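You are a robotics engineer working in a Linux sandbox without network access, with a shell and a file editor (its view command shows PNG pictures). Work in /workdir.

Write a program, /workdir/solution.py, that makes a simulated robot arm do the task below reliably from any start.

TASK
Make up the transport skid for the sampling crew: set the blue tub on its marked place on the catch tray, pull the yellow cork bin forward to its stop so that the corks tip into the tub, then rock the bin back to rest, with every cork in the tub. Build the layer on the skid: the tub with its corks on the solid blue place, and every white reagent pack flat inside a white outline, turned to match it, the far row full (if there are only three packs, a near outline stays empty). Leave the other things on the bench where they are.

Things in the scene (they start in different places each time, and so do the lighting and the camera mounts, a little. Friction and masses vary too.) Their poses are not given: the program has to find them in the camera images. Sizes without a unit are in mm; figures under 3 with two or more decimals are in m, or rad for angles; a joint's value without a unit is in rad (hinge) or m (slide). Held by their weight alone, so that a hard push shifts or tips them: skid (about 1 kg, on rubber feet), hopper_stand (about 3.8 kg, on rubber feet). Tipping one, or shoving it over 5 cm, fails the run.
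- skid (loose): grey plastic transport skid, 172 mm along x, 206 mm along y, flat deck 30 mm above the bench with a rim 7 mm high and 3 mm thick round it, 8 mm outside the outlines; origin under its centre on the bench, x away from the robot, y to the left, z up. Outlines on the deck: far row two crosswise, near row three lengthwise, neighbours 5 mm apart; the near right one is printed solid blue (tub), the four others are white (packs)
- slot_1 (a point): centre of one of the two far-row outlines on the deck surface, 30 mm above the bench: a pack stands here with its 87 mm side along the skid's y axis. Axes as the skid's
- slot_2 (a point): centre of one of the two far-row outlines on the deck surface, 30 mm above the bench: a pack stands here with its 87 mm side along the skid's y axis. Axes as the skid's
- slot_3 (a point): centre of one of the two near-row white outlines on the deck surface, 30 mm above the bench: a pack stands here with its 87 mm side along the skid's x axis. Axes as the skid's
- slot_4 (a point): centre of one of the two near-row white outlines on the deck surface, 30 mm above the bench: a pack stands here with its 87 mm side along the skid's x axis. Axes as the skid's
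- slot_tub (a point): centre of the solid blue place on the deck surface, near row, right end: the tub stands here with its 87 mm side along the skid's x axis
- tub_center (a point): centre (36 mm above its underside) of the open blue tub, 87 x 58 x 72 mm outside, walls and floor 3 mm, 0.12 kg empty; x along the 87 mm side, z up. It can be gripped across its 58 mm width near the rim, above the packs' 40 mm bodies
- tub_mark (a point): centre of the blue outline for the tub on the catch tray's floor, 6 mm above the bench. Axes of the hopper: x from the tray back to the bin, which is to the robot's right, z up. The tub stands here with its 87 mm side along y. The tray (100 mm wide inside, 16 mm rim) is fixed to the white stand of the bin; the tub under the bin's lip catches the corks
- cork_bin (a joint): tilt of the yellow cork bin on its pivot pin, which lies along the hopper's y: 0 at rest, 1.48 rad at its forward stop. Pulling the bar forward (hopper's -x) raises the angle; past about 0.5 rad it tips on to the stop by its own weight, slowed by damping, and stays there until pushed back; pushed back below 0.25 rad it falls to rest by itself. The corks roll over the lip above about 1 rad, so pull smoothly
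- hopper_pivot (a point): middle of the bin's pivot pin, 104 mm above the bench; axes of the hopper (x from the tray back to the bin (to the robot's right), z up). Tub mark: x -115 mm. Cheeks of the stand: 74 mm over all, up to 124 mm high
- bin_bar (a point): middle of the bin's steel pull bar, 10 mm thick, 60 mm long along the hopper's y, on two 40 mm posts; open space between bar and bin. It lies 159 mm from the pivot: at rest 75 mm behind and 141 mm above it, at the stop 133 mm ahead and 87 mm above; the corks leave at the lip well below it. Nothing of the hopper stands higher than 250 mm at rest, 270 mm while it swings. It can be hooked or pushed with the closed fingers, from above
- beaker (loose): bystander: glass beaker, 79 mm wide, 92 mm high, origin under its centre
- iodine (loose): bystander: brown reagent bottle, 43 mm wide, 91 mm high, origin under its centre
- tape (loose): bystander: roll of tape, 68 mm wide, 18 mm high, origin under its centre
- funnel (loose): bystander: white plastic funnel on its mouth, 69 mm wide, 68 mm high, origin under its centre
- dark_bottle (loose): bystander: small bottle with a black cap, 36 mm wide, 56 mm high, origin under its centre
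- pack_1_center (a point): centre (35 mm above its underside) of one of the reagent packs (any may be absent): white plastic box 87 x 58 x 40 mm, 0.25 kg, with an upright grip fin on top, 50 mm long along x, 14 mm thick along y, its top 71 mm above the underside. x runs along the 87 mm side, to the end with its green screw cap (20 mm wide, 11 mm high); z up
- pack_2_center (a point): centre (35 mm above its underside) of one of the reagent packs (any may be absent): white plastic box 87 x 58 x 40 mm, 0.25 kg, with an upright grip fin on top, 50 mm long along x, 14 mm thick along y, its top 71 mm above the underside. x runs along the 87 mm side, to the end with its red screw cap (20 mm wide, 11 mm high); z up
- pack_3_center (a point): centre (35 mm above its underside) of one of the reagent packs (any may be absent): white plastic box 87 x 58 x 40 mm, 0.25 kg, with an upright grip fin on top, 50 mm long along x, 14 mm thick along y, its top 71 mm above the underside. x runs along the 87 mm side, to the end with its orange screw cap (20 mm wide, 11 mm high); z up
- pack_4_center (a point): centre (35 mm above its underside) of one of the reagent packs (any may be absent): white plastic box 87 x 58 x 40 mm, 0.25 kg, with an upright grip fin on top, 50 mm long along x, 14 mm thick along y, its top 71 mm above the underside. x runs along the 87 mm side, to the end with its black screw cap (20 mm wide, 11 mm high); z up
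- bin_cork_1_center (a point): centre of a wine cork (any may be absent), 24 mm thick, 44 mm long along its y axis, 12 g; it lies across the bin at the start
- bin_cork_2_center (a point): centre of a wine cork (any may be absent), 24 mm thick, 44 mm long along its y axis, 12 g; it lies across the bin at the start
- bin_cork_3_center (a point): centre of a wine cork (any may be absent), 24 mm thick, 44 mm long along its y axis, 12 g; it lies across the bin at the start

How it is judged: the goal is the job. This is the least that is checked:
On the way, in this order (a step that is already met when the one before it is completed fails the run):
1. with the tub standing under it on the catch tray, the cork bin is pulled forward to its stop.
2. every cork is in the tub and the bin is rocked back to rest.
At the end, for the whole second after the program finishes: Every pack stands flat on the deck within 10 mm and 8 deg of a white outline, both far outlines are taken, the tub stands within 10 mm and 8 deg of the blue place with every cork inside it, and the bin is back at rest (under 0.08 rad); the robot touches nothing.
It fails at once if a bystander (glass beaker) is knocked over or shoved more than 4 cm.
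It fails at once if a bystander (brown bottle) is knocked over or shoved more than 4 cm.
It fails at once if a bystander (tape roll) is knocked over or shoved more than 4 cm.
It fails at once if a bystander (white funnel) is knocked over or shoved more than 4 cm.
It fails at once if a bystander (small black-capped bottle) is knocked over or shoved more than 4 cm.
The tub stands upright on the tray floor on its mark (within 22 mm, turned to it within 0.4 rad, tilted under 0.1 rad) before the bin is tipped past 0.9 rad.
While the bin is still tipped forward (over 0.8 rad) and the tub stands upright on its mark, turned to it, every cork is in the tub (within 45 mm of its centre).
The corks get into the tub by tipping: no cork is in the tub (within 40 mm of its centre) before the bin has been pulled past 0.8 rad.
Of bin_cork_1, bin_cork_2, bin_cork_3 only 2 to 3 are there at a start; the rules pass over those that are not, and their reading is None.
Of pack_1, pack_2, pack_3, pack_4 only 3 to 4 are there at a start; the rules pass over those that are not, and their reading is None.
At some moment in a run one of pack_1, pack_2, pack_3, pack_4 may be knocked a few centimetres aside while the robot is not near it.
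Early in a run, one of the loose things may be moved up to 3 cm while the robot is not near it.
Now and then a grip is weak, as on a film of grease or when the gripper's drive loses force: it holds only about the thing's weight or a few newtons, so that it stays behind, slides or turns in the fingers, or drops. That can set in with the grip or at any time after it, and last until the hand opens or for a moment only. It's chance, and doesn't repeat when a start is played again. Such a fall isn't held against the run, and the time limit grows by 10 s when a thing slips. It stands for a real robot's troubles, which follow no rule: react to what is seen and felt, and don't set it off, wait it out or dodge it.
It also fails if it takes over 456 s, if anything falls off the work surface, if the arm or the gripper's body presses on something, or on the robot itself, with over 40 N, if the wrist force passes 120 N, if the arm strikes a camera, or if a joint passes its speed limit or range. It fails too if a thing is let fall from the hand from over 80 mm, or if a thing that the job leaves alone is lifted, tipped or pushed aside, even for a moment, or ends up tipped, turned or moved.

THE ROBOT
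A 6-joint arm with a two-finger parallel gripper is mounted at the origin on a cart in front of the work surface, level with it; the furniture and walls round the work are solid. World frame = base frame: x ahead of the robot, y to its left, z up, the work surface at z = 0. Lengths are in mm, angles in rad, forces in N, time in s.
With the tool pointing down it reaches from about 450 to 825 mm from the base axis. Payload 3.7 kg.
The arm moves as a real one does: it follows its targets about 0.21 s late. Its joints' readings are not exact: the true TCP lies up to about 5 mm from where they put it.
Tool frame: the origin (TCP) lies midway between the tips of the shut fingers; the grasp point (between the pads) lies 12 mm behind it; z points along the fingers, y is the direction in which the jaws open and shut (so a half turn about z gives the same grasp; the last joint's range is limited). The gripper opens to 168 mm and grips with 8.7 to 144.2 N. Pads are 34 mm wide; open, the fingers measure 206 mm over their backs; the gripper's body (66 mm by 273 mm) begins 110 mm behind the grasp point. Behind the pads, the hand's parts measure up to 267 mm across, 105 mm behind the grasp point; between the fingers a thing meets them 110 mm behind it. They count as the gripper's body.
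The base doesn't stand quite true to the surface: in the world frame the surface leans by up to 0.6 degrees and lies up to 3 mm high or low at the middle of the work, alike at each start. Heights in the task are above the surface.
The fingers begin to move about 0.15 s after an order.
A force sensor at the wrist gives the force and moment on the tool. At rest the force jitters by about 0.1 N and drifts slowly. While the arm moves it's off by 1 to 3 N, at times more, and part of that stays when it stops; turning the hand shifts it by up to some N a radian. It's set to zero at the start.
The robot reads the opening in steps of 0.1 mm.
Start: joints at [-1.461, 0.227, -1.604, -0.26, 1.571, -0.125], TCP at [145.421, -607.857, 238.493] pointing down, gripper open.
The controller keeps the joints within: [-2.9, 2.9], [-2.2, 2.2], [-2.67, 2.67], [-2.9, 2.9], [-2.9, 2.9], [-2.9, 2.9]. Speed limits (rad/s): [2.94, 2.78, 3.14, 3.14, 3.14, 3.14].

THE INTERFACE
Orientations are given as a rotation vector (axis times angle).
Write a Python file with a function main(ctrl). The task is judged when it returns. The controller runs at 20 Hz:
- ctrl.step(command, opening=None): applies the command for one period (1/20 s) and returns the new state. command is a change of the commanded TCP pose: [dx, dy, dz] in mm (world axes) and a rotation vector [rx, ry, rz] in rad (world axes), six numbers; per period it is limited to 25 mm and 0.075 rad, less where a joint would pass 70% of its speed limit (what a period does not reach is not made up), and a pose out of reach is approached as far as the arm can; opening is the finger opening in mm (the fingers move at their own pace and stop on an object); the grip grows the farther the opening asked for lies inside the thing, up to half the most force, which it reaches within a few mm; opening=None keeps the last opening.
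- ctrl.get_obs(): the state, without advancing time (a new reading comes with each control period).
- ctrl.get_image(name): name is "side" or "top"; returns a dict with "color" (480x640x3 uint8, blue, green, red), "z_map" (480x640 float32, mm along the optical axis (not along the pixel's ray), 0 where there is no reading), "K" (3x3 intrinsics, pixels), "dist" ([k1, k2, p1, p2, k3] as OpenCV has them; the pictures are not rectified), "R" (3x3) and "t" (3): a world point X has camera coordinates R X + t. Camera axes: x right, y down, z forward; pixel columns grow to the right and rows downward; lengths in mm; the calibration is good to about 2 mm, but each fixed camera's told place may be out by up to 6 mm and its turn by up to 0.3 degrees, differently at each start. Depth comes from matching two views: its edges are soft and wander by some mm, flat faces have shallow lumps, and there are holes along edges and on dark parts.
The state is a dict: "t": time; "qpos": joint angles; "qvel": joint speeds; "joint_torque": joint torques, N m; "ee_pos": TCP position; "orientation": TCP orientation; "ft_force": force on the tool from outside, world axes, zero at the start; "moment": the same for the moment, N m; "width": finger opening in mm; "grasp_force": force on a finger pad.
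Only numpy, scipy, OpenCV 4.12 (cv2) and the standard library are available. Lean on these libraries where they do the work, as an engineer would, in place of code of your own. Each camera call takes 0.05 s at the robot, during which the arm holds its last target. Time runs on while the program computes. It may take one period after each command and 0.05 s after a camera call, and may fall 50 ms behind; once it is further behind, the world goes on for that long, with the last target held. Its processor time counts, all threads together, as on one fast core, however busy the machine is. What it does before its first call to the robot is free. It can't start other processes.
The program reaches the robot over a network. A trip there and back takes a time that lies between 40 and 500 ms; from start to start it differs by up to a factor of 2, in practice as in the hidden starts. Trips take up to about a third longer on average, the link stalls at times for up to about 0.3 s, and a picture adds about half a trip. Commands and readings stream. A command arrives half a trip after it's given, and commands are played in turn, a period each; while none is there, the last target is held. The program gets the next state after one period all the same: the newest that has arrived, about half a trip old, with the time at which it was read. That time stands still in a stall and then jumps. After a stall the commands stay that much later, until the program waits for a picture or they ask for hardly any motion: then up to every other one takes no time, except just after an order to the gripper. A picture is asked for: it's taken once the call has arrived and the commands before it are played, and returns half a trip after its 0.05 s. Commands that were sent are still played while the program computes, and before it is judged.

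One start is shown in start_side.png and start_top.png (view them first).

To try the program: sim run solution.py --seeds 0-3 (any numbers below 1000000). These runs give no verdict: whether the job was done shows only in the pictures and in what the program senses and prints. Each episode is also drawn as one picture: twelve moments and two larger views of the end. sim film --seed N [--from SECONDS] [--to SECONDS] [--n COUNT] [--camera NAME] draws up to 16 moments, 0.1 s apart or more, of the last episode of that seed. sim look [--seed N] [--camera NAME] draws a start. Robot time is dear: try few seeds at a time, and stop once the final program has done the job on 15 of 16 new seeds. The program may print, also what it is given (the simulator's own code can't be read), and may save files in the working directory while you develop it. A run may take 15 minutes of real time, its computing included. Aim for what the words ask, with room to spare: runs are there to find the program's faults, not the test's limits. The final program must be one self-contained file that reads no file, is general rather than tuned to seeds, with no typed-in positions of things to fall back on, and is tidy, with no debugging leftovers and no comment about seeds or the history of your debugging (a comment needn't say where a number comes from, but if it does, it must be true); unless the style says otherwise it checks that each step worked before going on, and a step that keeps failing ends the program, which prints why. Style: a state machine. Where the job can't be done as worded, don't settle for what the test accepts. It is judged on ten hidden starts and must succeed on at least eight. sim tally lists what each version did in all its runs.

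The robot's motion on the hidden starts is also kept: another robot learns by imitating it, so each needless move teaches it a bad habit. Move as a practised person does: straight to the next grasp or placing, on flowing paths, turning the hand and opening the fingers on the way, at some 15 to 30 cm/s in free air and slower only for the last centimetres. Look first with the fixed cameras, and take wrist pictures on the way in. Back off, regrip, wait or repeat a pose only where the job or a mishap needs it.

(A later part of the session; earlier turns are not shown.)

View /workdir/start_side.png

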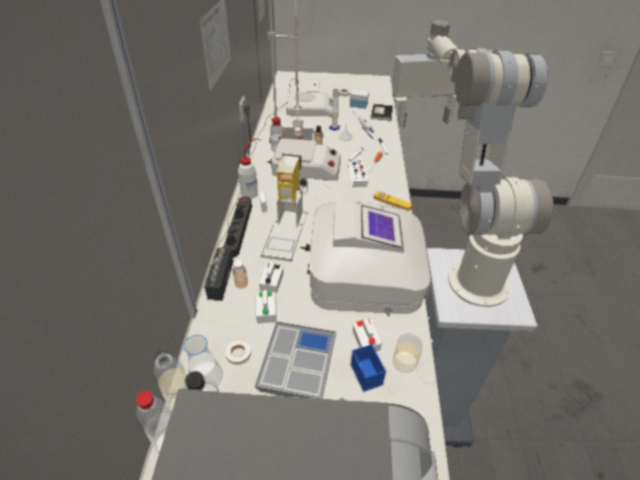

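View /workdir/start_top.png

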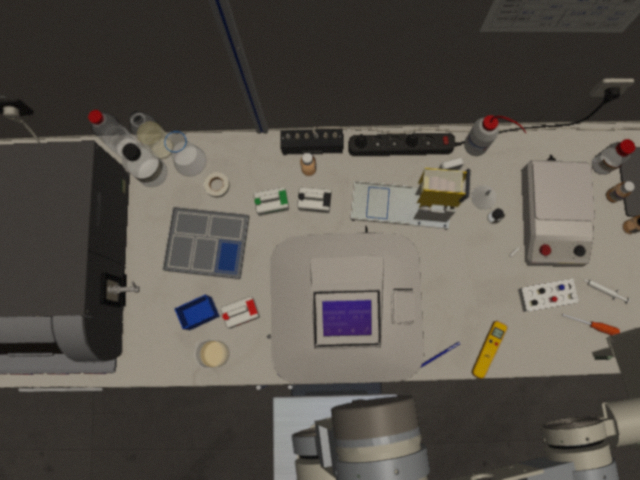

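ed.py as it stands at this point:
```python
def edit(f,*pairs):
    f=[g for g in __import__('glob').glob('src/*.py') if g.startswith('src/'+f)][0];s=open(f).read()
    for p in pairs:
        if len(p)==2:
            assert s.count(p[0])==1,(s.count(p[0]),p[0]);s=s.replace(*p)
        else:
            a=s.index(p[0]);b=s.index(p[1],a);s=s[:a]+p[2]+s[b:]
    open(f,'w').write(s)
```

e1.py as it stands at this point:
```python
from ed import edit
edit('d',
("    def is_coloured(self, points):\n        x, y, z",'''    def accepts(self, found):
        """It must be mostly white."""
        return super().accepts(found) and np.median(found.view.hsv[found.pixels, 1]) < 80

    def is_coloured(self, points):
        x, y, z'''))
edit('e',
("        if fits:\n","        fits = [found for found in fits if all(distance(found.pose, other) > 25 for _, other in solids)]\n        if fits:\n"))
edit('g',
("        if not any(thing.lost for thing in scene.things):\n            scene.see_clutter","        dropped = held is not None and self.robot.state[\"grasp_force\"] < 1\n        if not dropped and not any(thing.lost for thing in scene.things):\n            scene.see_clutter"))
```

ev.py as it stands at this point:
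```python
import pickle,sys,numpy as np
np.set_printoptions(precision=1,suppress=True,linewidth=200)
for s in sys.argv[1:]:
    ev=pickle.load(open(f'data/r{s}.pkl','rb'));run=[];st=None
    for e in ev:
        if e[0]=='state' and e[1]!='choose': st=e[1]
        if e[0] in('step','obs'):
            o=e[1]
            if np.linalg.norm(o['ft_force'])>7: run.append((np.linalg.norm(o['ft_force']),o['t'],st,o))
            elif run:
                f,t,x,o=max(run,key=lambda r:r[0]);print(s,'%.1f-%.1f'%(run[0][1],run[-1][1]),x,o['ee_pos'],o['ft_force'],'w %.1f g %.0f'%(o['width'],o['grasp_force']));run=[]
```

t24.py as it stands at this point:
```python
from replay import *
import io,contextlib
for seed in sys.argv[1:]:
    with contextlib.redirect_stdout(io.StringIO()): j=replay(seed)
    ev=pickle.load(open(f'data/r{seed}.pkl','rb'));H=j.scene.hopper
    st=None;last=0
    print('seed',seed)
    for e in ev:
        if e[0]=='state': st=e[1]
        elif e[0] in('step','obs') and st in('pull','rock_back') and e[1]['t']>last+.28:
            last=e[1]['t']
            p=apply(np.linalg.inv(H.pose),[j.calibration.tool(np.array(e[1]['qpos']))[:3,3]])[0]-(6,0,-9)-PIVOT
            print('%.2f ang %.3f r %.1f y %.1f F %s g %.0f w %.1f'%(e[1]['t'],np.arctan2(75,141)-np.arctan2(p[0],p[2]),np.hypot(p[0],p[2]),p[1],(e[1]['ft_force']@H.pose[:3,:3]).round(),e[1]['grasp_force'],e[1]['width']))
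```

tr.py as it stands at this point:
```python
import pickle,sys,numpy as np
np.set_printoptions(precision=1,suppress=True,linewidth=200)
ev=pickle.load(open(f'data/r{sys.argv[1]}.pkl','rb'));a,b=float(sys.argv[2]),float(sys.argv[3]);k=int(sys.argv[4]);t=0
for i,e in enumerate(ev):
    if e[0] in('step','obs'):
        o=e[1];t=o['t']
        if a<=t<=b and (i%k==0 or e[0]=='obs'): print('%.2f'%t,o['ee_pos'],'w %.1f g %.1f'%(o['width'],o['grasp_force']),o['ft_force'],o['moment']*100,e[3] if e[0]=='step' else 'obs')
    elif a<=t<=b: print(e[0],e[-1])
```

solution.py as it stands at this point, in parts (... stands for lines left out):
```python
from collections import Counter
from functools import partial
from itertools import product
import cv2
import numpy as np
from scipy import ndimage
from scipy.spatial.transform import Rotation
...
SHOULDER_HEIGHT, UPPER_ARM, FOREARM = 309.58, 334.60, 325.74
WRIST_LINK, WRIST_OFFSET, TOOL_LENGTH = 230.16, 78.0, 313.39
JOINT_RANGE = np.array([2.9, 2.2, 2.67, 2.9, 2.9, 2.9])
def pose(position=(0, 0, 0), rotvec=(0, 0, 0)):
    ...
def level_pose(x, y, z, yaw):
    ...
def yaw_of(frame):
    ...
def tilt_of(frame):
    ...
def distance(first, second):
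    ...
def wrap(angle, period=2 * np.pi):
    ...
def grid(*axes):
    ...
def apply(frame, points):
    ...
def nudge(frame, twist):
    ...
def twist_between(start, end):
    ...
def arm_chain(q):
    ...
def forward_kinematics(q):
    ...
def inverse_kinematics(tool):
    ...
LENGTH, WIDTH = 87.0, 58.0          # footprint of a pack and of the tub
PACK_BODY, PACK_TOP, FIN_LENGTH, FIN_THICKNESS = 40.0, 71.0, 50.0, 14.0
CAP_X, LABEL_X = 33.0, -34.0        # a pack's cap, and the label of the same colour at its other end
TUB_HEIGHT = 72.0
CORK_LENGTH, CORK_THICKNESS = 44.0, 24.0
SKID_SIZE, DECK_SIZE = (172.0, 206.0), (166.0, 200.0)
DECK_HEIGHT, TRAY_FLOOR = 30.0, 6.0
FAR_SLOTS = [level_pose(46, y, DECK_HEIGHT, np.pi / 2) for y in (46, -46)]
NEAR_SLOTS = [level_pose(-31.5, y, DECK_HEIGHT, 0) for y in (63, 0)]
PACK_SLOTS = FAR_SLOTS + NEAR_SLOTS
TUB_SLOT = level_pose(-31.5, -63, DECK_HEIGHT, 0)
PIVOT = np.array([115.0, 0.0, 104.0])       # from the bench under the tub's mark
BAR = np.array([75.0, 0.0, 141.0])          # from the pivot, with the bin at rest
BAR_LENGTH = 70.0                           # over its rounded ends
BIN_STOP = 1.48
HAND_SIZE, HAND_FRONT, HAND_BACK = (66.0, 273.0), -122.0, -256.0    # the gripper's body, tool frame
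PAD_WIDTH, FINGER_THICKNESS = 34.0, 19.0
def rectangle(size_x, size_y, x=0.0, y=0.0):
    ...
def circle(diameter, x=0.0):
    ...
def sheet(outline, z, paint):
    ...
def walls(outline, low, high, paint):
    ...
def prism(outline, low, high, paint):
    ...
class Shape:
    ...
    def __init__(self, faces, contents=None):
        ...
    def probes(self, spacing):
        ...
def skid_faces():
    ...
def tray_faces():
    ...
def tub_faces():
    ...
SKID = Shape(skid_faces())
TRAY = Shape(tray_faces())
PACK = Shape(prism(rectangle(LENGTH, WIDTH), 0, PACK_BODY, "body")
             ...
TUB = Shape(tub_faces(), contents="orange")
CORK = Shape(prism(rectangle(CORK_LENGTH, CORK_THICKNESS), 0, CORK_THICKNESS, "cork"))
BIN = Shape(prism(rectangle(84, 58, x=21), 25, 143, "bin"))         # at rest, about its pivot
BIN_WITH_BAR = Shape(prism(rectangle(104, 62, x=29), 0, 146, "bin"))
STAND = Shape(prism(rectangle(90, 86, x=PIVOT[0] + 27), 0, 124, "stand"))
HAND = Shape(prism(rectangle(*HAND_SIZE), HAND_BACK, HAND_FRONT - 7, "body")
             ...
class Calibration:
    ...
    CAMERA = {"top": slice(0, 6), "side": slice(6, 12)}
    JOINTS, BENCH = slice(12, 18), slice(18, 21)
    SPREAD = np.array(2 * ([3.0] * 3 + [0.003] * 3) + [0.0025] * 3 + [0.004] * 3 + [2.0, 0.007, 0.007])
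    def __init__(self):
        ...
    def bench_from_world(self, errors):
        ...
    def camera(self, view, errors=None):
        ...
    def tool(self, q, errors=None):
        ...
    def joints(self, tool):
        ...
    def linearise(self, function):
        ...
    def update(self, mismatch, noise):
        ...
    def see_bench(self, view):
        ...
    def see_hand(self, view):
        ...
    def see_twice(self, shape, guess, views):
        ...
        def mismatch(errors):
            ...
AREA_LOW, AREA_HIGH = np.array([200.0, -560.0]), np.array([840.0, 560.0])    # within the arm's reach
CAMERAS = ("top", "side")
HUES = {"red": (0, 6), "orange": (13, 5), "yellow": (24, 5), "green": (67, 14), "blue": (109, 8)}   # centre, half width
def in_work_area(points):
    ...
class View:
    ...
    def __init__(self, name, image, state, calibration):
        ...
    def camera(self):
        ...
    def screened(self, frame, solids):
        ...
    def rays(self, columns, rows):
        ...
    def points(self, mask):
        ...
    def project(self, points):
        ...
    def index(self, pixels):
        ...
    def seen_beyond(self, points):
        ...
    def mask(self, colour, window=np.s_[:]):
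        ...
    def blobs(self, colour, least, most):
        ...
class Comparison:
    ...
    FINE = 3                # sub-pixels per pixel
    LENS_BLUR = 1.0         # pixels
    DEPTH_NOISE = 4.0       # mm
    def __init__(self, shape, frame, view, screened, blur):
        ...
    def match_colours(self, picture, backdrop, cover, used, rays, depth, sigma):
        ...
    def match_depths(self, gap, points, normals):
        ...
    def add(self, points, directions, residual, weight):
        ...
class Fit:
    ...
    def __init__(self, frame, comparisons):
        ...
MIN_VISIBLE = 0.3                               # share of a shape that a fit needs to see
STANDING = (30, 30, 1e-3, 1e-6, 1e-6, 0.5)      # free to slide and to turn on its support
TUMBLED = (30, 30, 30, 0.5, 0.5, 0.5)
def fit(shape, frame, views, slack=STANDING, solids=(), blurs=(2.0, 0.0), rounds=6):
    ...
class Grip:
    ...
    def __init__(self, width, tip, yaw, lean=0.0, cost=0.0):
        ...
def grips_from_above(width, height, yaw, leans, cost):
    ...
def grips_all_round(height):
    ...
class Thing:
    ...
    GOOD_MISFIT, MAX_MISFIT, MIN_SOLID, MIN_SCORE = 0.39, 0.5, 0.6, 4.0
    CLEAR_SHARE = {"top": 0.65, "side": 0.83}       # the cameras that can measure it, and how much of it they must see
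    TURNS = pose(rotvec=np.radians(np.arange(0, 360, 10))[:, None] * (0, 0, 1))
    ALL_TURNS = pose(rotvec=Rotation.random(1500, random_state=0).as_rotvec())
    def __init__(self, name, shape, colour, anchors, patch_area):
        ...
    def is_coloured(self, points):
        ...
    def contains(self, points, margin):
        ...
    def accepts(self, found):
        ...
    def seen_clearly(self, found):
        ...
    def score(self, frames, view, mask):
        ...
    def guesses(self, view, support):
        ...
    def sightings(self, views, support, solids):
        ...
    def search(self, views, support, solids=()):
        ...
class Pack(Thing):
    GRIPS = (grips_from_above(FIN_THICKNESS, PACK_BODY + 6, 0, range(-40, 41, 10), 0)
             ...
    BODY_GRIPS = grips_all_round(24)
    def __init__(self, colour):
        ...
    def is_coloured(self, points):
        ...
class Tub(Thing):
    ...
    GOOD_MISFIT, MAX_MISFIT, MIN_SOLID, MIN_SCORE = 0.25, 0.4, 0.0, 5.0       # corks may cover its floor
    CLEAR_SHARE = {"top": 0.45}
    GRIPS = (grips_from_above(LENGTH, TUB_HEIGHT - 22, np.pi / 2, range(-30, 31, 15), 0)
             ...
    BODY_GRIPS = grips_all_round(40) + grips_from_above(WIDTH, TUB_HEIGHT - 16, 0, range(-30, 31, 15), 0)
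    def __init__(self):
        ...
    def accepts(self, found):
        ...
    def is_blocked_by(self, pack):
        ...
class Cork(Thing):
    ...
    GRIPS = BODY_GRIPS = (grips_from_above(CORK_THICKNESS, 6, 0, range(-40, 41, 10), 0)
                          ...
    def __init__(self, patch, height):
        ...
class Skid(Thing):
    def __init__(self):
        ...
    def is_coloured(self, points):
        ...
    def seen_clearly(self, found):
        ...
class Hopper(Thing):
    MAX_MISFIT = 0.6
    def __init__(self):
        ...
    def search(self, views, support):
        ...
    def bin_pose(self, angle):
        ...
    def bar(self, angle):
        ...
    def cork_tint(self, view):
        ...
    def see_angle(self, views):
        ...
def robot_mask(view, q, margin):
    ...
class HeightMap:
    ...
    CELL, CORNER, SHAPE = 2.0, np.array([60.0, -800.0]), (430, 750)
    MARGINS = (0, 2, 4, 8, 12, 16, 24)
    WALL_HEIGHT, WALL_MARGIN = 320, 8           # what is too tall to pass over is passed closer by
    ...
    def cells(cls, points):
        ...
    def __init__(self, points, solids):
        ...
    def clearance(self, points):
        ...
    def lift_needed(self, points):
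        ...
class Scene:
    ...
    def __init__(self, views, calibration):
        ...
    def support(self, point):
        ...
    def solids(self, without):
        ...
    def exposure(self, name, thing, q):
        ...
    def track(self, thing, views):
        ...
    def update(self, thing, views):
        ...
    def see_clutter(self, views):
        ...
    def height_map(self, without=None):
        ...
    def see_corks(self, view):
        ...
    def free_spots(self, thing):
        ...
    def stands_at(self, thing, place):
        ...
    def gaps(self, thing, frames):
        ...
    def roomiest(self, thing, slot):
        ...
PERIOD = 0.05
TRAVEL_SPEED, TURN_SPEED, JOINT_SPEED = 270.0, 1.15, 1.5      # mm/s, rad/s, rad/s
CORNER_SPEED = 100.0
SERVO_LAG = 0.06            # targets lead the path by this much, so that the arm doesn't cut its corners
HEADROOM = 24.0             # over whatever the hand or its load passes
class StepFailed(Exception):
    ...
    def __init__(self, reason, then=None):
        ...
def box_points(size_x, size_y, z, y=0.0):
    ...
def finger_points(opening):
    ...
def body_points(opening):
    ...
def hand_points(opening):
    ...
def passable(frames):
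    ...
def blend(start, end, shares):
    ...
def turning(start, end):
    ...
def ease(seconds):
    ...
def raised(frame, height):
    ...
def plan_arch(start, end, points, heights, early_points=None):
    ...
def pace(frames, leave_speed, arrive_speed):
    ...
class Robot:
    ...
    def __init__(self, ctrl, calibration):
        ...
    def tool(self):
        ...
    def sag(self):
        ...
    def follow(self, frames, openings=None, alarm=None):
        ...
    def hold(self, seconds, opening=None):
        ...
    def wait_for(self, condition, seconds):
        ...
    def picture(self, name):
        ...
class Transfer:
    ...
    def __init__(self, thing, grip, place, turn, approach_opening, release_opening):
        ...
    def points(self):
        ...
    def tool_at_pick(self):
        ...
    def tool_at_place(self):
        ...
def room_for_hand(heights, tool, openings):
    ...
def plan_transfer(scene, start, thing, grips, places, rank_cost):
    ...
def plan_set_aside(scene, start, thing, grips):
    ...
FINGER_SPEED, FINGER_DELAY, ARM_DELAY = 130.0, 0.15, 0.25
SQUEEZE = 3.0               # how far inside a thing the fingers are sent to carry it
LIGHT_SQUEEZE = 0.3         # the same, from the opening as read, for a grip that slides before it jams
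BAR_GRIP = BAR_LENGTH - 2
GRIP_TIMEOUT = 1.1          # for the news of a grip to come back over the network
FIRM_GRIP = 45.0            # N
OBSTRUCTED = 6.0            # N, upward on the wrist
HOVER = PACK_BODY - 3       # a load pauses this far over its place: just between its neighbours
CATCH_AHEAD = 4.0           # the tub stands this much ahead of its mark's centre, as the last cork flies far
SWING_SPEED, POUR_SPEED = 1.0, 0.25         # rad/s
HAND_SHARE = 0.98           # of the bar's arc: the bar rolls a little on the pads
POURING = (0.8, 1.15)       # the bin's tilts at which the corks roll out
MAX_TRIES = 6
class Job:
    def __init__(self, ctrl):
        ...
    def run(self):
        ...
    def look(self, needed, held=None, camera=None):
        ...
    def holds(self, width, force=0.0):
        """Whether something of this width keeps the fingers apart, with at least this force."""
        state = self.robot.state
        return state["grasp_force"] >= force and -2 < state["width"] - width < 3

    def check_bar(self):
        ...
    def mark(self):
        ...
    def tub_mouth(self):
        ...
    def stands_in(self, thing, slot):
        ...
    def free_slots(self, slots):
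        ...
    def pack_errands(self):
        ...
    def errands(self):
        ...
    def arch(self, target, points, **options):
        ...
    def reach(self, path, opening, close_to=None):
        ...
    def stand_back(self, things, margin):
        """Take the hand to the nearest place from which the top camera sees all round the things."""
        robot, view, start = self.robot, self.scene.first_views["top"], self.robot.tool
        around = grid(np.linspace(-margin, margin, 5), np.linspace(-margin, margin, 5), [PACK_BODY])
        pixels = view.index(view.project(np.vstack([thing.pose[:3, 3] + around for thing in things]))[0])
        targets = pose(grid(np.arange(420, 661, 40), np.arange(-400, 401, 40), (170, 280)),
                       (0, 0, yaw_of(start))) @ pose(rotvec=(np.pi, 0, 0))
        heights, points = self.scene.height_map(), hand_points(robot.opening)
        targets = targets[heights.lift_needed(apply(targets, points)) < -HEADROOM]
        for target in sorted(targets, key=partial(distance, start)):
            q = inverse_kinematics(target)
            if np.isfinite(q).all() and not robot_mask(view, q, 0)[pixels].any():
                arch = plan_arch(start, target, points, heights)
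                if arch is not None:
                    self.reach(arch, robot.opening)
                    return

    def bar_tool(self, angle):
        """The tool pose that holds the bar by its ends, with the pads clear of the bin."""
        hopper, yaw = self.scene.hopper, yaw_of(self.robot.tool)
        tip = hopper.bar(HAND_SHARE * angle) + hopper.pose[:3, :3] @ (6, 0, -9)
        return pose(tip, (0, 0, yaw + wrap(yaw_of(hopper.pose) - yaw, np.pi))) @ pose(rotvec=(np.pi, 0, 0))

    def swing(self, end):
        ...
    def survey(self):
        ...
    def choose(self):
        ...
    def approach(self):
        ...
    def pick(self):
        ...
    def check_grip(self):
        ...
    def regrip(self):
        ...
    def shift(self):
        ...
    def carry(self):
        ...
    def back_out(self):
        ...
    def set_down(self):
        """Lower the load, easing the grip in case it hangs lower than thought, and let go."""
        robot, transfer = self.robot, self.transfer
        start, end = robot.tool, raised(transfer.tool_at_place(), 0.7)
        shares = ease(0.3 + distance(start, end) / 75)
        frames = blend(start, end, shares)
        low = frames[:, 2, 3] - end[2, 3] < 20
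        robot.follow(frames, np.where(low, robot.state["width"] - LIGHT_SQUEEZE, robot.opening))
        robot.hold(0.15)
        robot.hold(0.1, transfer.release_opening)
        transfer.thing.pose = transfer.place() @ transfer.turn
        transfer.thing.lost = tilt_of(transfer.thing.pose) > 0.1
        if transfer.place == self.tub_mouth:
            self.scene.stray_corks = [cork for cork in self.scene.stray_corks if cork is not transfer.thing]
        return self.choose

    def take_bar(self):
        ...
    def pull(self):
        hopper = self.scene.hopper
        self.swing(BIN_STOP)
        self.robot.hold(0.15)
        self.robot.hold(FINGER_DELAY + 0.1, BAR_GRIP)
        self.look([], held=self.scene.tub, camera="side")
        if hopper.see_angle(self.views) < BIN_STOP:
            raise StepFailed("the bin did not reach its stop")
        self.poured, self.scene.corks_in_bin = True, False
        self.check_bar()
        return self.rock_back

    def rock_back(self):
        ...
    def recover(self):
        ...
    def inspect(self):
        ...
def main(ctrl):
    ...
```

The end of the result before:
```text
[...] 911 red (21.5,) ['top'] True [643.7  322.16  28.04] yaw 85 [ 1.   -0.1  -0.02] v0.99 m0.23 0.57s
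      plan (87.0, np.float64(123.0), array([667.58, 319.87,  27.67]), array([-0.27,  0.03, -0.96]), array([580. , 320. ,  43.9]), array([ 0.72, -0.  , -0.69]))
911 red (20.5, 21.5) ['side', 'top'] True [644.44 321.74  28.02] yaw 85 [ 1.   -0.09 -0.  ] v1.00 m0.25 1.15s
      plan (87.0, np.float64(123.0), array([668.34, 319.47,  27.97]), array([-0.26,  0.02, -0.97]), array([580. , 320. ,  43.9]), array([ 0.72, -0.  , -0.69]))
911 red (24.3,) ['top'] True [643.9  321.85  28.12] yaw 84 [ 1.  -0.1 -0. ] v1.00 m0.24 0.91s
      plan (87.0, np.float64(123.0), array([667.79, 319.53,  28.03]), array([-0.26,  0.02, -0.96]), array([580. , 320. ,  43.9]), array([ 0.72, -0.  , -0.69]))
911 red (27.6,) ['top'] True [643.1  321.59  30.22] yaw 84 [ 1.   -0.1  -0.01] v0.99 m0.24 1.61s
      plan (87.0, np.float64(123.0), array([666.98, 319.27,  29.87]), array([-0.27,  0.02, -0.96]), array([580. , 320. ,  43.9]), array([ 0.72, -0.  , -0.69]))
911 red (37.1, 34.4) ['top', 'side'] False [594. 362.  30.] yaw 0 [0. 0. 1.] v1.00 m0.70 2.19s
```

```bash
cd /workdir && cat > e1.py <<'E'
from ed import edit
edit('g',
("- width < 3","- width < 4.5"),
("        for target in sorted(targets, key=partial(distance, start)):","    def bar_tool",'''        best, fewest = None, np.inf
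        for target in sorted(targets, key=partial(distance, start)):
            q = inverse_kinematics(target)
            hidden = robot_mask(view, q, 0)[pixels].sum() if np.isfinite(q).all() else np.inf
            arch = plan_arch(start, target, points, heights) if hidden < fewest else None
            if arch is not None:
                best, fewest = arch, hidden
            if fewest == 0:
                break
        if best is not None:
            self.reach(best, robot.opening)

'''))
E
python3 e1.py; ./goi.sh 10-11
```

```text
seed 10: ran (114.84 s, 4.54 s of it while the program computed)
  peaks (forces smoothed over 0.04 s; joint_speed as a share of its limit): {'wrist_N': 25.26, 'joint_speed': 0.45}
  printed:
    6.2 taking the red pack to the skid at [355.3 238.5  -0. ] yaw 92 tilt 0 grip w14 cost 0.0 open 74/28
       DROP taking the red pack to the skid [557.5 355.6  75.2] 10.7
    Trouble with taking the red pack to the skid: it slipped from the fingers.
    13.3 taking the red pack to the skid at [565.3 357.3  30. ] yaw 91 tilt 0 grip w14 cost 0.0 open 74/28
    19.2 taking the tub to the tray at [369.1 347.5   0. ] yaw 67 tilt 0 grip w87 cost 0.0 open 123/101
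       DROP taking the tub to the tray [659.2 -69.6  74.8] 25.5
    Trouble with taking the tub to the tray: it slipped from the fingers.
    31.1 taking the tub to the tray at [660.6 -92.3  19.3] yaw 168 tilt 4 grip w87 cost 0.0 open 123/101
    Trouble with tipping the bin: the tub is not on its mark.
    42.1 taking the tub to the tray at [ 669.5 -118.2    6. ] yaw 171 tilt 0 grip w87 cost 0.0 open 123/101
    63.0 taking the red pack to the skid at [601.6 375.4  30. ] yaw 91 tilt 0 grip w14 cost 0.0 open 74/28
    69.2 taking the orange pack to the skid at [650.5  28.8  -0. ] yaw 112 tilt 0 grip w14 cost 1.2 open 74/28
       DROP taking the orange pack to the skid [594.4 284.8  75.5] 73.2
    Trouble with taking the orange pack to the skid: it slipped from the fingers.
    75.4 taking the orange pack to the skid at [601.8 284.2  30. ] yaw 91 tilt 0 grip w14 cost 0.0 open 74/28
    81.2 taking the green pack to the skid at [658.5 168.2  -0. ] yaw 97 tilt 0 grip w14 cost 0.0 open 74/28
       DROP taking the green pack to the skid [516.7 331.1  74.6] 85.2
    Trouble with taking the green pack to the skid: it slipped from the fingers.
    91.7 taking the green pack to the skid at [514.9 336.7  30. ] yaw 176 tilt 0 grip w14 cost 0.0 open 74/28
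    96.0 taking the tub to the skid at [ 667.7 -126.     6. ] yaw -11 tilt 0 grip w87 cost 0.0 open 123/92
       DROP taking the tub to the skid [ 667.7 -125.9   21.8] 100.5
    Trouble with taking the tub to the skid: it slipped from the fingers.
    102.5 taking the tub to the skid at [ 667.3 -126.     6. ] yaw -10 tilt 0 grip w87 cost 0.0 open 123/92
    The skid is made up.
       END green pack [-31.5   0. ] [-0.6 -1.4 -0. ] 1.2 deg True
       END red pack [46. 46.] [ 0.2 -2.1 -0. ] 0.5 deg True
       END orange pack [ 46. -46.] [ 0.2 -1.9 -0. ] 0.1 deg True
       END tub [-31.5 -63. ] [-0.4 -1.8  0. ] -0.7 deg True
       peaks approach 25@79 check_grip 12@23 carry 12@23 take_bar 18@37 shift 10@95 pull 7@54 rock_back 15@57
    t=112.9 pictures tsststsssttstttstsstsstststttt LOG data/run_523727.pkl
seed 11: ran (95.97 s, 4.26 s of it while the program computed)
  peaks (forces smoothed over 0.04 s; joint_speed as a share of its limit): {'wrist_N': 14.25, 'joint_speed': 0.47}
  printed:
    6.9 taking the red pack to the skid at [681.9 163.1  -0. ] yaw 113 tilt 0 grip w14 cost 0.0 open 74/28
       DROP taking the red pack to the skid [631.6 322.2  66. ] 9.8
    Trouble with taking the red pack to the skid: it slipped from the fingers.
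    13.3 taking the red pack to the skid at [626.3 318.7  35.2] yaw 88 tilt 10 grip w14 cost 0.0 open 74/28
    19.6 taking the tub to the tray at [665.9  34.8   0. ] yaw 95 tilt 0 grip w87 cost 0.0 open 123/101
       DROP taking the tub to the tray [664.9 -34.3  41.6] 24.8
    Trouble with taking the tub to the tray: it slipped from the fingers.
    30.8 taking the tub to the tray at [664.9 -35.7  17.3] yaw 135 tilt 20 grip w87 cost 0.0 open 123/101
    54.8 taking the green pack to the skid at [366.1 238.2  -0. ] yaw 69 tilt 0 grip w14 cost 0.0 open 74/28
       DROP taking the green pack to the skid [579.2 270.4  73.8] 58.4
    Trouble with taking the green pack to the skid: it slipped from the fingers.
    60.7 taking the green pack to the skid at [574.7 262.3  30. ] yaw 81 tilt 0 grip w14 cost 0.0 open 74/28
    67.0 taking the black pack to the skid at [399.7 355.4  -0. ] yaw 73 tilt 0 grip w14 cost 0.0 open 74/28
       DROP taking the black pack to the skid [510.7 328.8  75. ] 70.9
    Trouble with taking the black pack to the skid: it slipped from the fingers.
    76.6 taking the tub to the skid at [ 663.3 -104.3    6. ] yaw 168 tilt 0 grip w87 cost 0.0 open 123/92
       DROP taking the tub to the skid [ 663.3 -104.1   21.7] 80.6
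    Trouble with taking the tub to the skid: it slipped from the fingers.
    82.9 taking the tub to the skid at [ 662.4 -104.7    6. ] yaw -12 tilt 0 grip w87 cost 0.0 open 123/92
    The skid is made up.
       END green pack [ 46. -46.] [ 1.5 -0.4  0. ] -0.8 deg True
       END red pack [46. 46.] [ 0.7  0.  -0. ] -0.5 deg True
       END black pack [-31.5   0. ] [ 1.9 -2.4 -0. ] 0.3 deg True
       END tub [-31.5 -63. ] [ 0.3 -2.2  0. ] -0.7 deg True
       peaks check_grip 6@86 carry 9@57 pull 15@44 rock_back 11@49 shift 8@63
    t=93.8 pictures tsststtsttstststsststtttt LOG data/run_538397.pkl
seed 10 drawn, picture: /workdir/pics/film_32_10.png
seed 11 drawn, picture: /workdir/pics/film_32_11.png
2 run
```

```bash
cd /workdir && cat > pl.py <<'E'
import pickle,sys,numpy as np,cv2
rows=[]
for s in sys.argv[1:]:
    ev=pickle.load(open(f'data/r{s}.pkl','rb'));o=[e[1] for e in ev if e[0] in('step','obs')]
    t=np.array([x['t'] for x in o]);t,i=np.unique(t,return_index=True);P=np.array([x['ee_pos'] for x in o])[i];W=np.array([x['width'] for x in o])[i]
    T=np.arange(0,t[-1],.1);Q=np.column_stack([np.interp(T,t,c) for c in P.T]);v=np.linalg.norm(np.gradient(Q,.1,axis=0),axis=1)
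    im=np.full((420,1800,3),255,np.uint8)
    L=lambda x,y,c:cv2.polylines(im,[np.c_[x,y].astype(np.int32)],False,c,1,cv2.LINE_AA)
    for y in(0,150,300): L([0,1250],[410-y]*2,(200,200,200))
    L(T*15,410-v,(0,0,255));L(T*15,410-Q[:,2],(255,0,0));L(t*15,410-W,(0,150,0))
    L(1490-Q[:,1]/2.1,400-Q[:,0]/2.1,(0,0,0));L(1490-Q[:,1]/2.1,415-Q[:,2]/2.1,(255,0,0))
    rows.append(im);print(s,'time %.0f still %.0f path %.0f'%(t[-1],(v<5).sum()*.1,(v*.1).sum()))
cv2.imwrite('pics/a.png',np.vstack(rows))
E
python3 pl.py 4 9 10
```

View /workdir/pics/a.png

```text
4 time 72 still 18 path 6063
9 time 73 still 18 path 6883
10 time 73 still 18 path 6715
```

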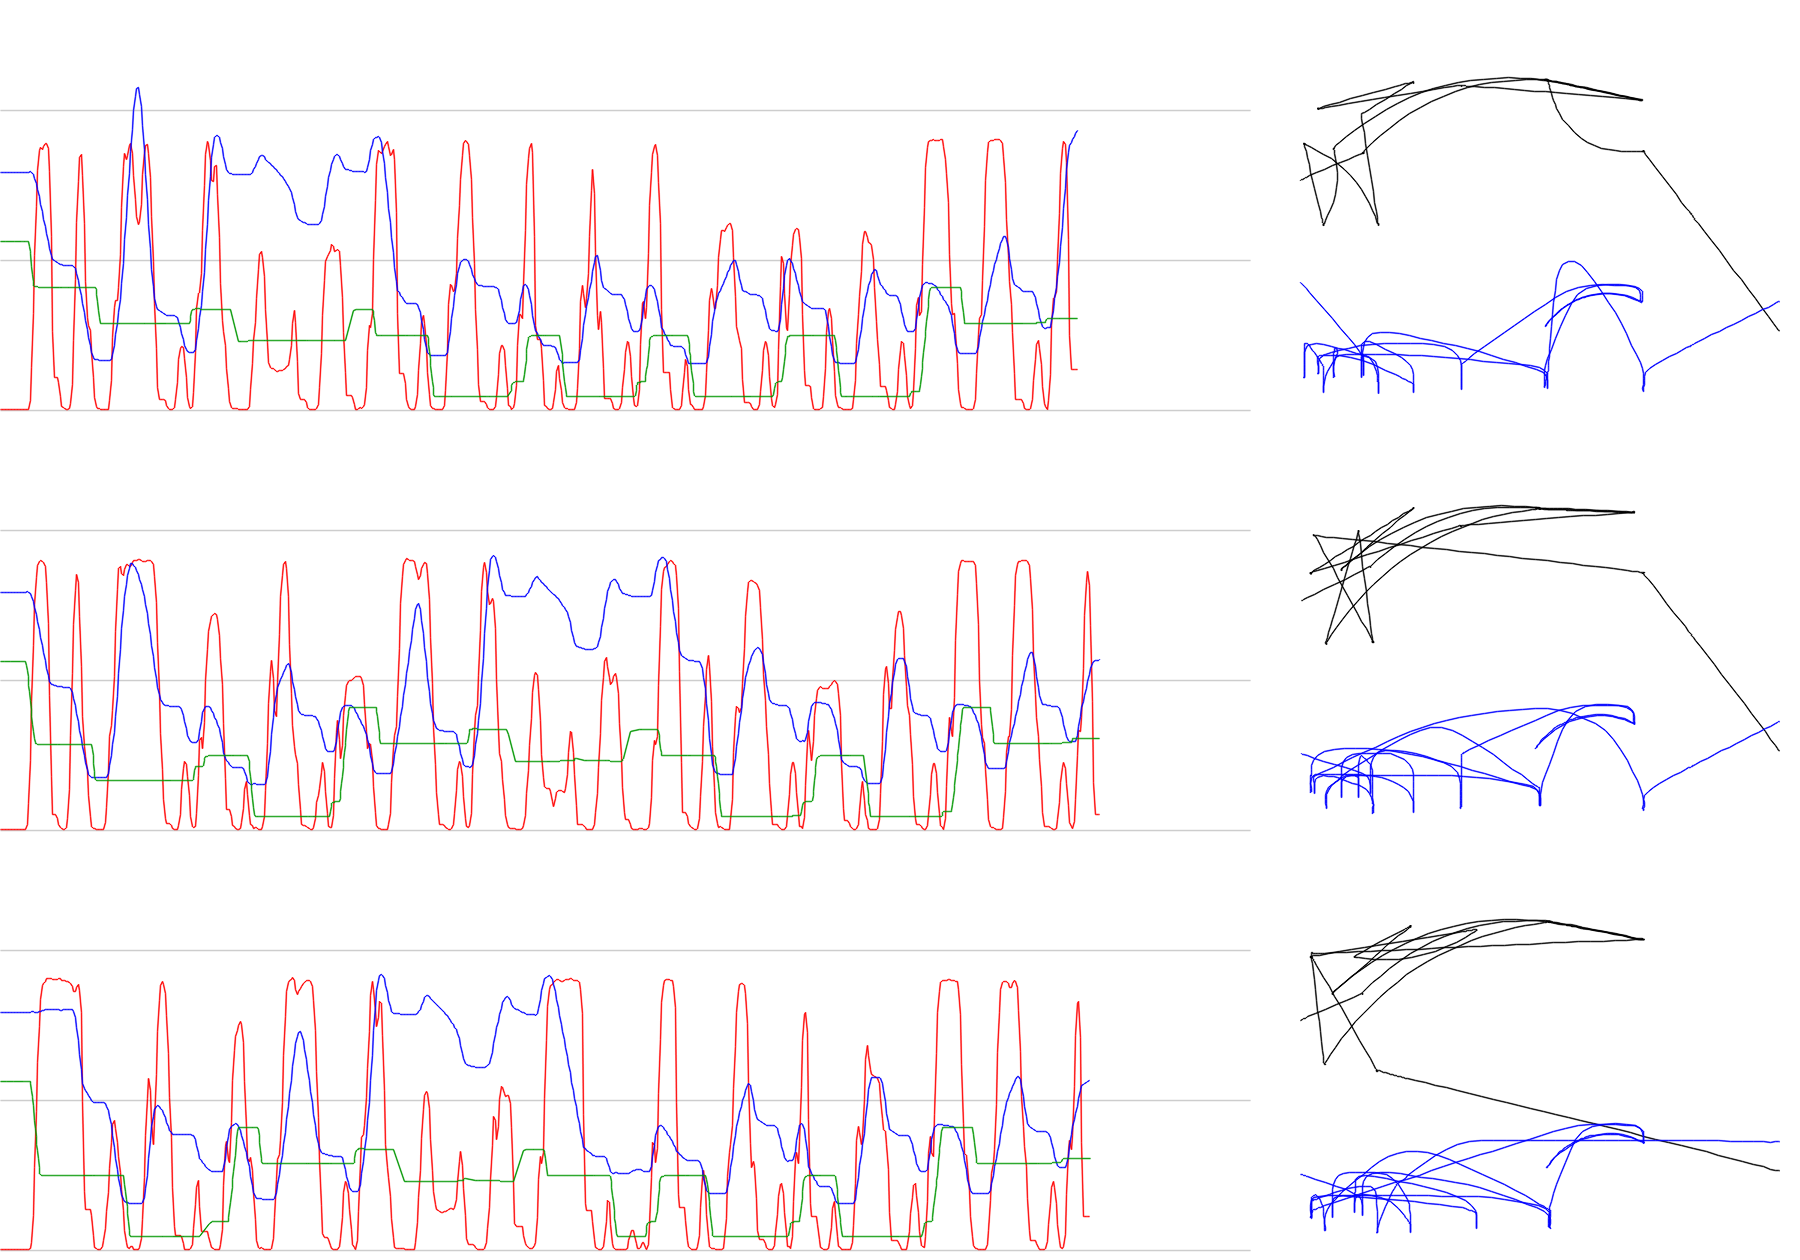

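```bash
cd /workdir && cat > e1.py <<'E'
from ed import edit
edit('g',
("        shares = ease(0.3 + distance(start, end) / 75)\n","        robot.hold(0.15)\n        robot.hold(0.1,",'''        robot.opening = robot.state["width"] - LIGHT_SQUEEZE
        robot.follow(blend(start, end, ease(0.3 + distance(start, end) / 75)))
'''))
E
python3 e1.py; cp inject.py inject_drop.py; cat > inject.py <<'E'

# ---------------- dev only: aim the second pack 14 mm into its neighbour; lay the third on its side
_pick=Job.pick;_seen=[]
def pick(self):
    tr=self.transfer;sc=self.scene
    if tr.thing in sc.packs and tr.thing not in _seen:
        _seen.append(tr.thing)
        if len(_seen)==2:
            p=tr.place();d=(_seen[0].pose-p)[:3,3];tr.place=lambda:pose(19*d/np.linalg.norm(d))@p;print('   BIAS')
        if len(_seen)==3:
            rests=pose(rotvec=[(1.1,0,0),(-1.1,0,0)]);rests[:,2,3]=-apply(rests,PACK.vertices)[...,2].min(axis=1)
            t=plan_transfer(sc,self.robot.tool,tr.thing,tr.thing.BODY_GRIPS,[partial(np.matmul,s,r) for s in [level_pose(660,130,0,a) for a in(0,.5,1.5)] for r in rests],.1)
            print('   LAY',bool(t));self.transfer=t or tr
    return _pick(self)
Job.pick=pick
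E
./goi.sh 4
```

```text
seed 4: ran (89.5 s, 2.17 s of it while the program computed)
  peaks (forces smoothed over 0.04 s; joint_speed as a share of its limit): {'wrist_N': 40.22, 'joint_speed': 0.41}
  printed:
    4.0 taking the tub to the tray at [ 523.3 -322.1   -0. ] yaw 90 tilt 0 grip w87 cost 0.0 open 123/101
    27.1 taking the red pack to the skid at [659.6  60.4  -0. ] yaw 95 tilt 0 grip w14 cost 0.5 open 74/28
    36.2 taking the orange pack to the skid at [665.7 161.5  -0. ] yaw 101 tilt 0 grip w14 cost 0.0 open 74/28
       BIAS
    Trouble with taking the orange pack to the skid: its place is obstructed.
    47.5 taking the orange pack to the skid at [700. 180.   0.] yaw 60 tilt 0 grip w14 cost 0.0 open 74/28
    55.8 taking the green pack to the skid at [368.  234.2  -0. ] yaw 75 tilt 0 grip w14 cost 0.0 open 74/28
       LAY False
    Trouble with taking the green pack to the skid: it slipped from the fingers.
    59.7 taking the green pack to the skid at [365.9 233.9  -0. ] yaw 75 tilt 0 grip w14 cost 0.0 open 74/28
    69.8 taking the black pack to the skid at [367.  349.1  -0. ] yaw 104 tilt 0 grip w14 cost 0.0 open 74/19
    76.2 taking the tub to the skid at [ 669.  -121.2    6. ] yaw 168 tilt 0 grip w87 cost 0.0 open 123/92
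    The skid is made up.
       END green pack [-31.5  63. ] [-2.3 -1.5 -0. ] 0.6 deg True
       END red pack [46. 46.] [-0.4 -1.8 -0. ] -0.0 deg True
       END orange pack [ 46. -46.] [ 0.3 -3.5 -0. ] -0.4 deg True
       END black pack [-31.5   0. ] [ 0.6 -1.   0. ] 1.2 deg True
       END tub [-31.5 -63. ] [ 0.9 -0.4  0. ] -0.3 deg True
       peaks approach 40@67 check_grip 11@62 carry 21@41 pull 11@19 rock_back 21@23 back_out 21@41
    t=87.8 pictures tstststststtstsststtt LOG data/run_543602.pkl
seed 4 drawn, picture: /workdir/pics/film_33_4.png
1 run
```

```bash
cd /workdir && python3 ev.py 94; python3 t24.py 94 | tail -16; python3 tr.py 94 61 62.6 3; python3 tr.py 94 66.3 67.6 2
```

```text
94 6.7-7.3 check_grip [ 523.3 -322.3   49.3] [-3.1  2.1  7.7] w 86.7 g 72
94 18.5-18.9 pull [ 660.  -174.3  237.5] [ 5.1 -5.3 -7.7] w 68.9 g 39
94 19.4-19.5 pull [ 668.5 -138.5  212.2] [-5.   4.9  6.5] w 69.1 g 44
94 21.1-23.0 rock_back [ 638.5 -284.6  250.6] [-9.9  0.8 18.7] w 68.9 g 38
94 29.0-29.0 carry [661.1  60.1  54.4] [-3.   0.4  6.4] w 13.7 g 72
94 29.2-29.2 carry [661.1  60.1  54.4] [-3.1  0.4  6.3] w 13.7 g 72
94 41.0-41.7 back_out [602.2 288.7 117.7] [-10.8  -7.6  16.8] w 13.7 g 72
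94 57.7-57.7 carry [369.7 234.5  46.6] [-4.3 -2.8 10. ] w 13.7 g 72
94 61.9-62.5 carry [367.8 234.3  46.8] [-8.  -4.7 16.2] w 13.7 g 72
94 66.8-67.2 approach [541.2 389.7  83.1] [-11.  -16.9  34.9] w 13.9 g 22
94 71.7-72.3 carry [368.6 350.1  46.8] [-5.2 -4.9 11.2] w 13.7 g 72
18.32 ang 0.883 r 160.0 y -0.4 F [ 2.  3. -3.] g 39 w 68.9
18.62 ang 0.950 r 160.1 y -0.5 F [ 4.  6. -8.] g 39 w 68.9
18.93 ang 1.026 r 160.3 y -0.4 F [ 3.  4. -4.] g 40 w 68.9
19.23 ang 1.103 r 160.2 y -0.1 F [-0. -1.  1.] g 41 w 68.9
19.54 ang 1.230 r 159.9 y 0.2 F [-4. -6.  6.] g 44 w 69.1
19.87 ang 1.394 r 159.0 y -0.2 F [-1.  1.  0.] g 0 w 71.1
20.57 ang 1.435 r 158.8 y 0.0 F [0. 4. 1.] g 48 w 69.1
20.88 ang 1.435 r 158.8 y -0.0 F [1. 5. 2.] g 48 w 69.1
21.18 ang 1.435 r 158.8 y -0.0 F [1. 6. 4.] g 48 w 69.1
21.48 ang 1.399 r 159.0 y -0.2 F [-2. 12. -6.] g 46 w 69.1
21.78 ang 1.204 r 159.2 y -0.1 F [-7.  2.  0.] g 40 w 68.9
22.07 ang 0.940 r 159.4 y 0.6 F [-11. -10.  12.] g 38 w 68.9
22.38 ang 0.628 r 160.5 y 1.7 F [-6. -8. 14.] g 37 w 68.9
22.68 ang 0.324 r 161.7 y 1.9 F [ 0. -9. 18.] g 37 w 68.9
22.98 ang 0.087 r 162.4 y 0.5 F [ 4. -8. 14.] g 38 w 68.9
23.65 ang -0.003 r 163.3 y 0.8 F [-1.  1. -0.] g 0 w 99.6
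61.17 [372.7 237.   73.3] w 74.0 g 0.0 [ 0.9 -0.2 -0.6] [-1.3  4.1  3.2] 11.0
61.32 [368.3 235.1  58.8] w 74.0 g 0.0 [ 1.1  0.5 -1.1] [ 2.1 -0.9  1.8] 11.0
61.48 [366.9 234.4  49.3] w 72.3 g 0.0 [ 1.2 -0.1 -0.9] [ 3.  -2.8  0.9] 11.0
61.64 [367.4 234.3  47.1] w 50.8 g 0.0 [1.4 0.1 0.2] [ 2.  -4.5  1.6] 11.0
state check_grip
61.73 [367.7 234.3  47.1] w 37.8 g 0.0 [1.7 0.3 0.2] [ 2.2 -4.8  1.5] 11.0
61.88 [367.8 234.3  46.9] w 14.6 g 0.6 [ 1.3 -0.1  0.6] [ 1.  10.9  0.3] 11.0
state carry
61.98 [367.8 234.3  46.8] w 13.7 g 72.1 [-8.  -4.7 16.2] [-141.5  253.7    6.3] 11.0
62.12 [367.8 234.3  46.8] w 13.7 g 72.1 [-7.5 -4.4 15.3] [-130.3  236.6    5.7] 11.0
62.28 [367.8 234.3  46.8] w 13.7 g 72.1 [-7.6 -4.3 15.4] [-129.6  234.6    5.8] 11.0
62.44 [367.8 234.3  46.8] w 13.7 g 72.1 [-7.5 -4.4 15.3] [-128.9  234.7    5.8] 11.0
62.58 [367.6 234.2  46.8] w 13.7 g 72.1 [3.6 1.5 0.9] [ 30.  -87.9   4.2] 11.0
66.40 [537.8 390.3 111.1] w 13.9 g 21.6 [ 0.5  0.  -1.8] [-0.3 -2.8  0.4] 13.424
66.49 [537.7 390.2 106.4] w 13.9 g 21.1 [ 0.1  0.6 -3. ] [ 7.6 14.   1.2] 13.424
66.61 [537.5 390.1  98.6] w 13.9 g 21.3 [ 0.3 -0.2 -1.7] [ 1.3 -2.   0.6] 13.424
66.70 [537.3 390.1  92.3] w 13.9 g 21.3 [ 0.7  0.  -2.9] [ 1.2 -3.2  0.4] 28.0
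state choose
state approach
66.78 [537.3 390.   87.6] w 13.9 g 21.3 [ 0.6  0.5 -3. ] [ 0.7 -2.7  1. ] 28.0
66.91 [539.5 390.   84.7] w 13.9 g 22.0 [-15.2 -15.4  33.2] [-421.8  432.9   -3.2] 28.0
67.01 [540.6 389.8  83.7] w 13.9 g 22.0 [-11.8 -16.5  34.5] [-449.7  338.9   -3.4] 28.0
67.10 [541.1 389.7  83.2] w 13.9 g 22.1 [-10.8 -16.7  35. ] [-461.7  311.1   -3.1] 28.0
67.17 [541.2 389.7  83.1] w 13.9 g 22.1 [-11.  -16.9  34.9] [-468.8  309.1   -3.6] 28.0
67.26 [538.9 390.5  80.6] w 22.3 g 0.0 [ 0.2  0.1 -0.3] [3.4 4.4 0.9] 74.0
67.41 [537.2 389.8  78.9] w 27.7 g 0.0 [ 0.9 -0.1 -0.7] [ 2.2 -3.8  0.7] 74.0
67.49 [536.1 389.3  80.6] w 28.0 g 0.0 [ 0.5  0.2 -2.4] [ 0.4 -0.1  0.2] 74.0
67.58 [536.2 389.4  88.3] w 28.0 g 0.0 [-0.3 -0.3 -2.1] [ 1.  -0.9  0.9] 74.0
```

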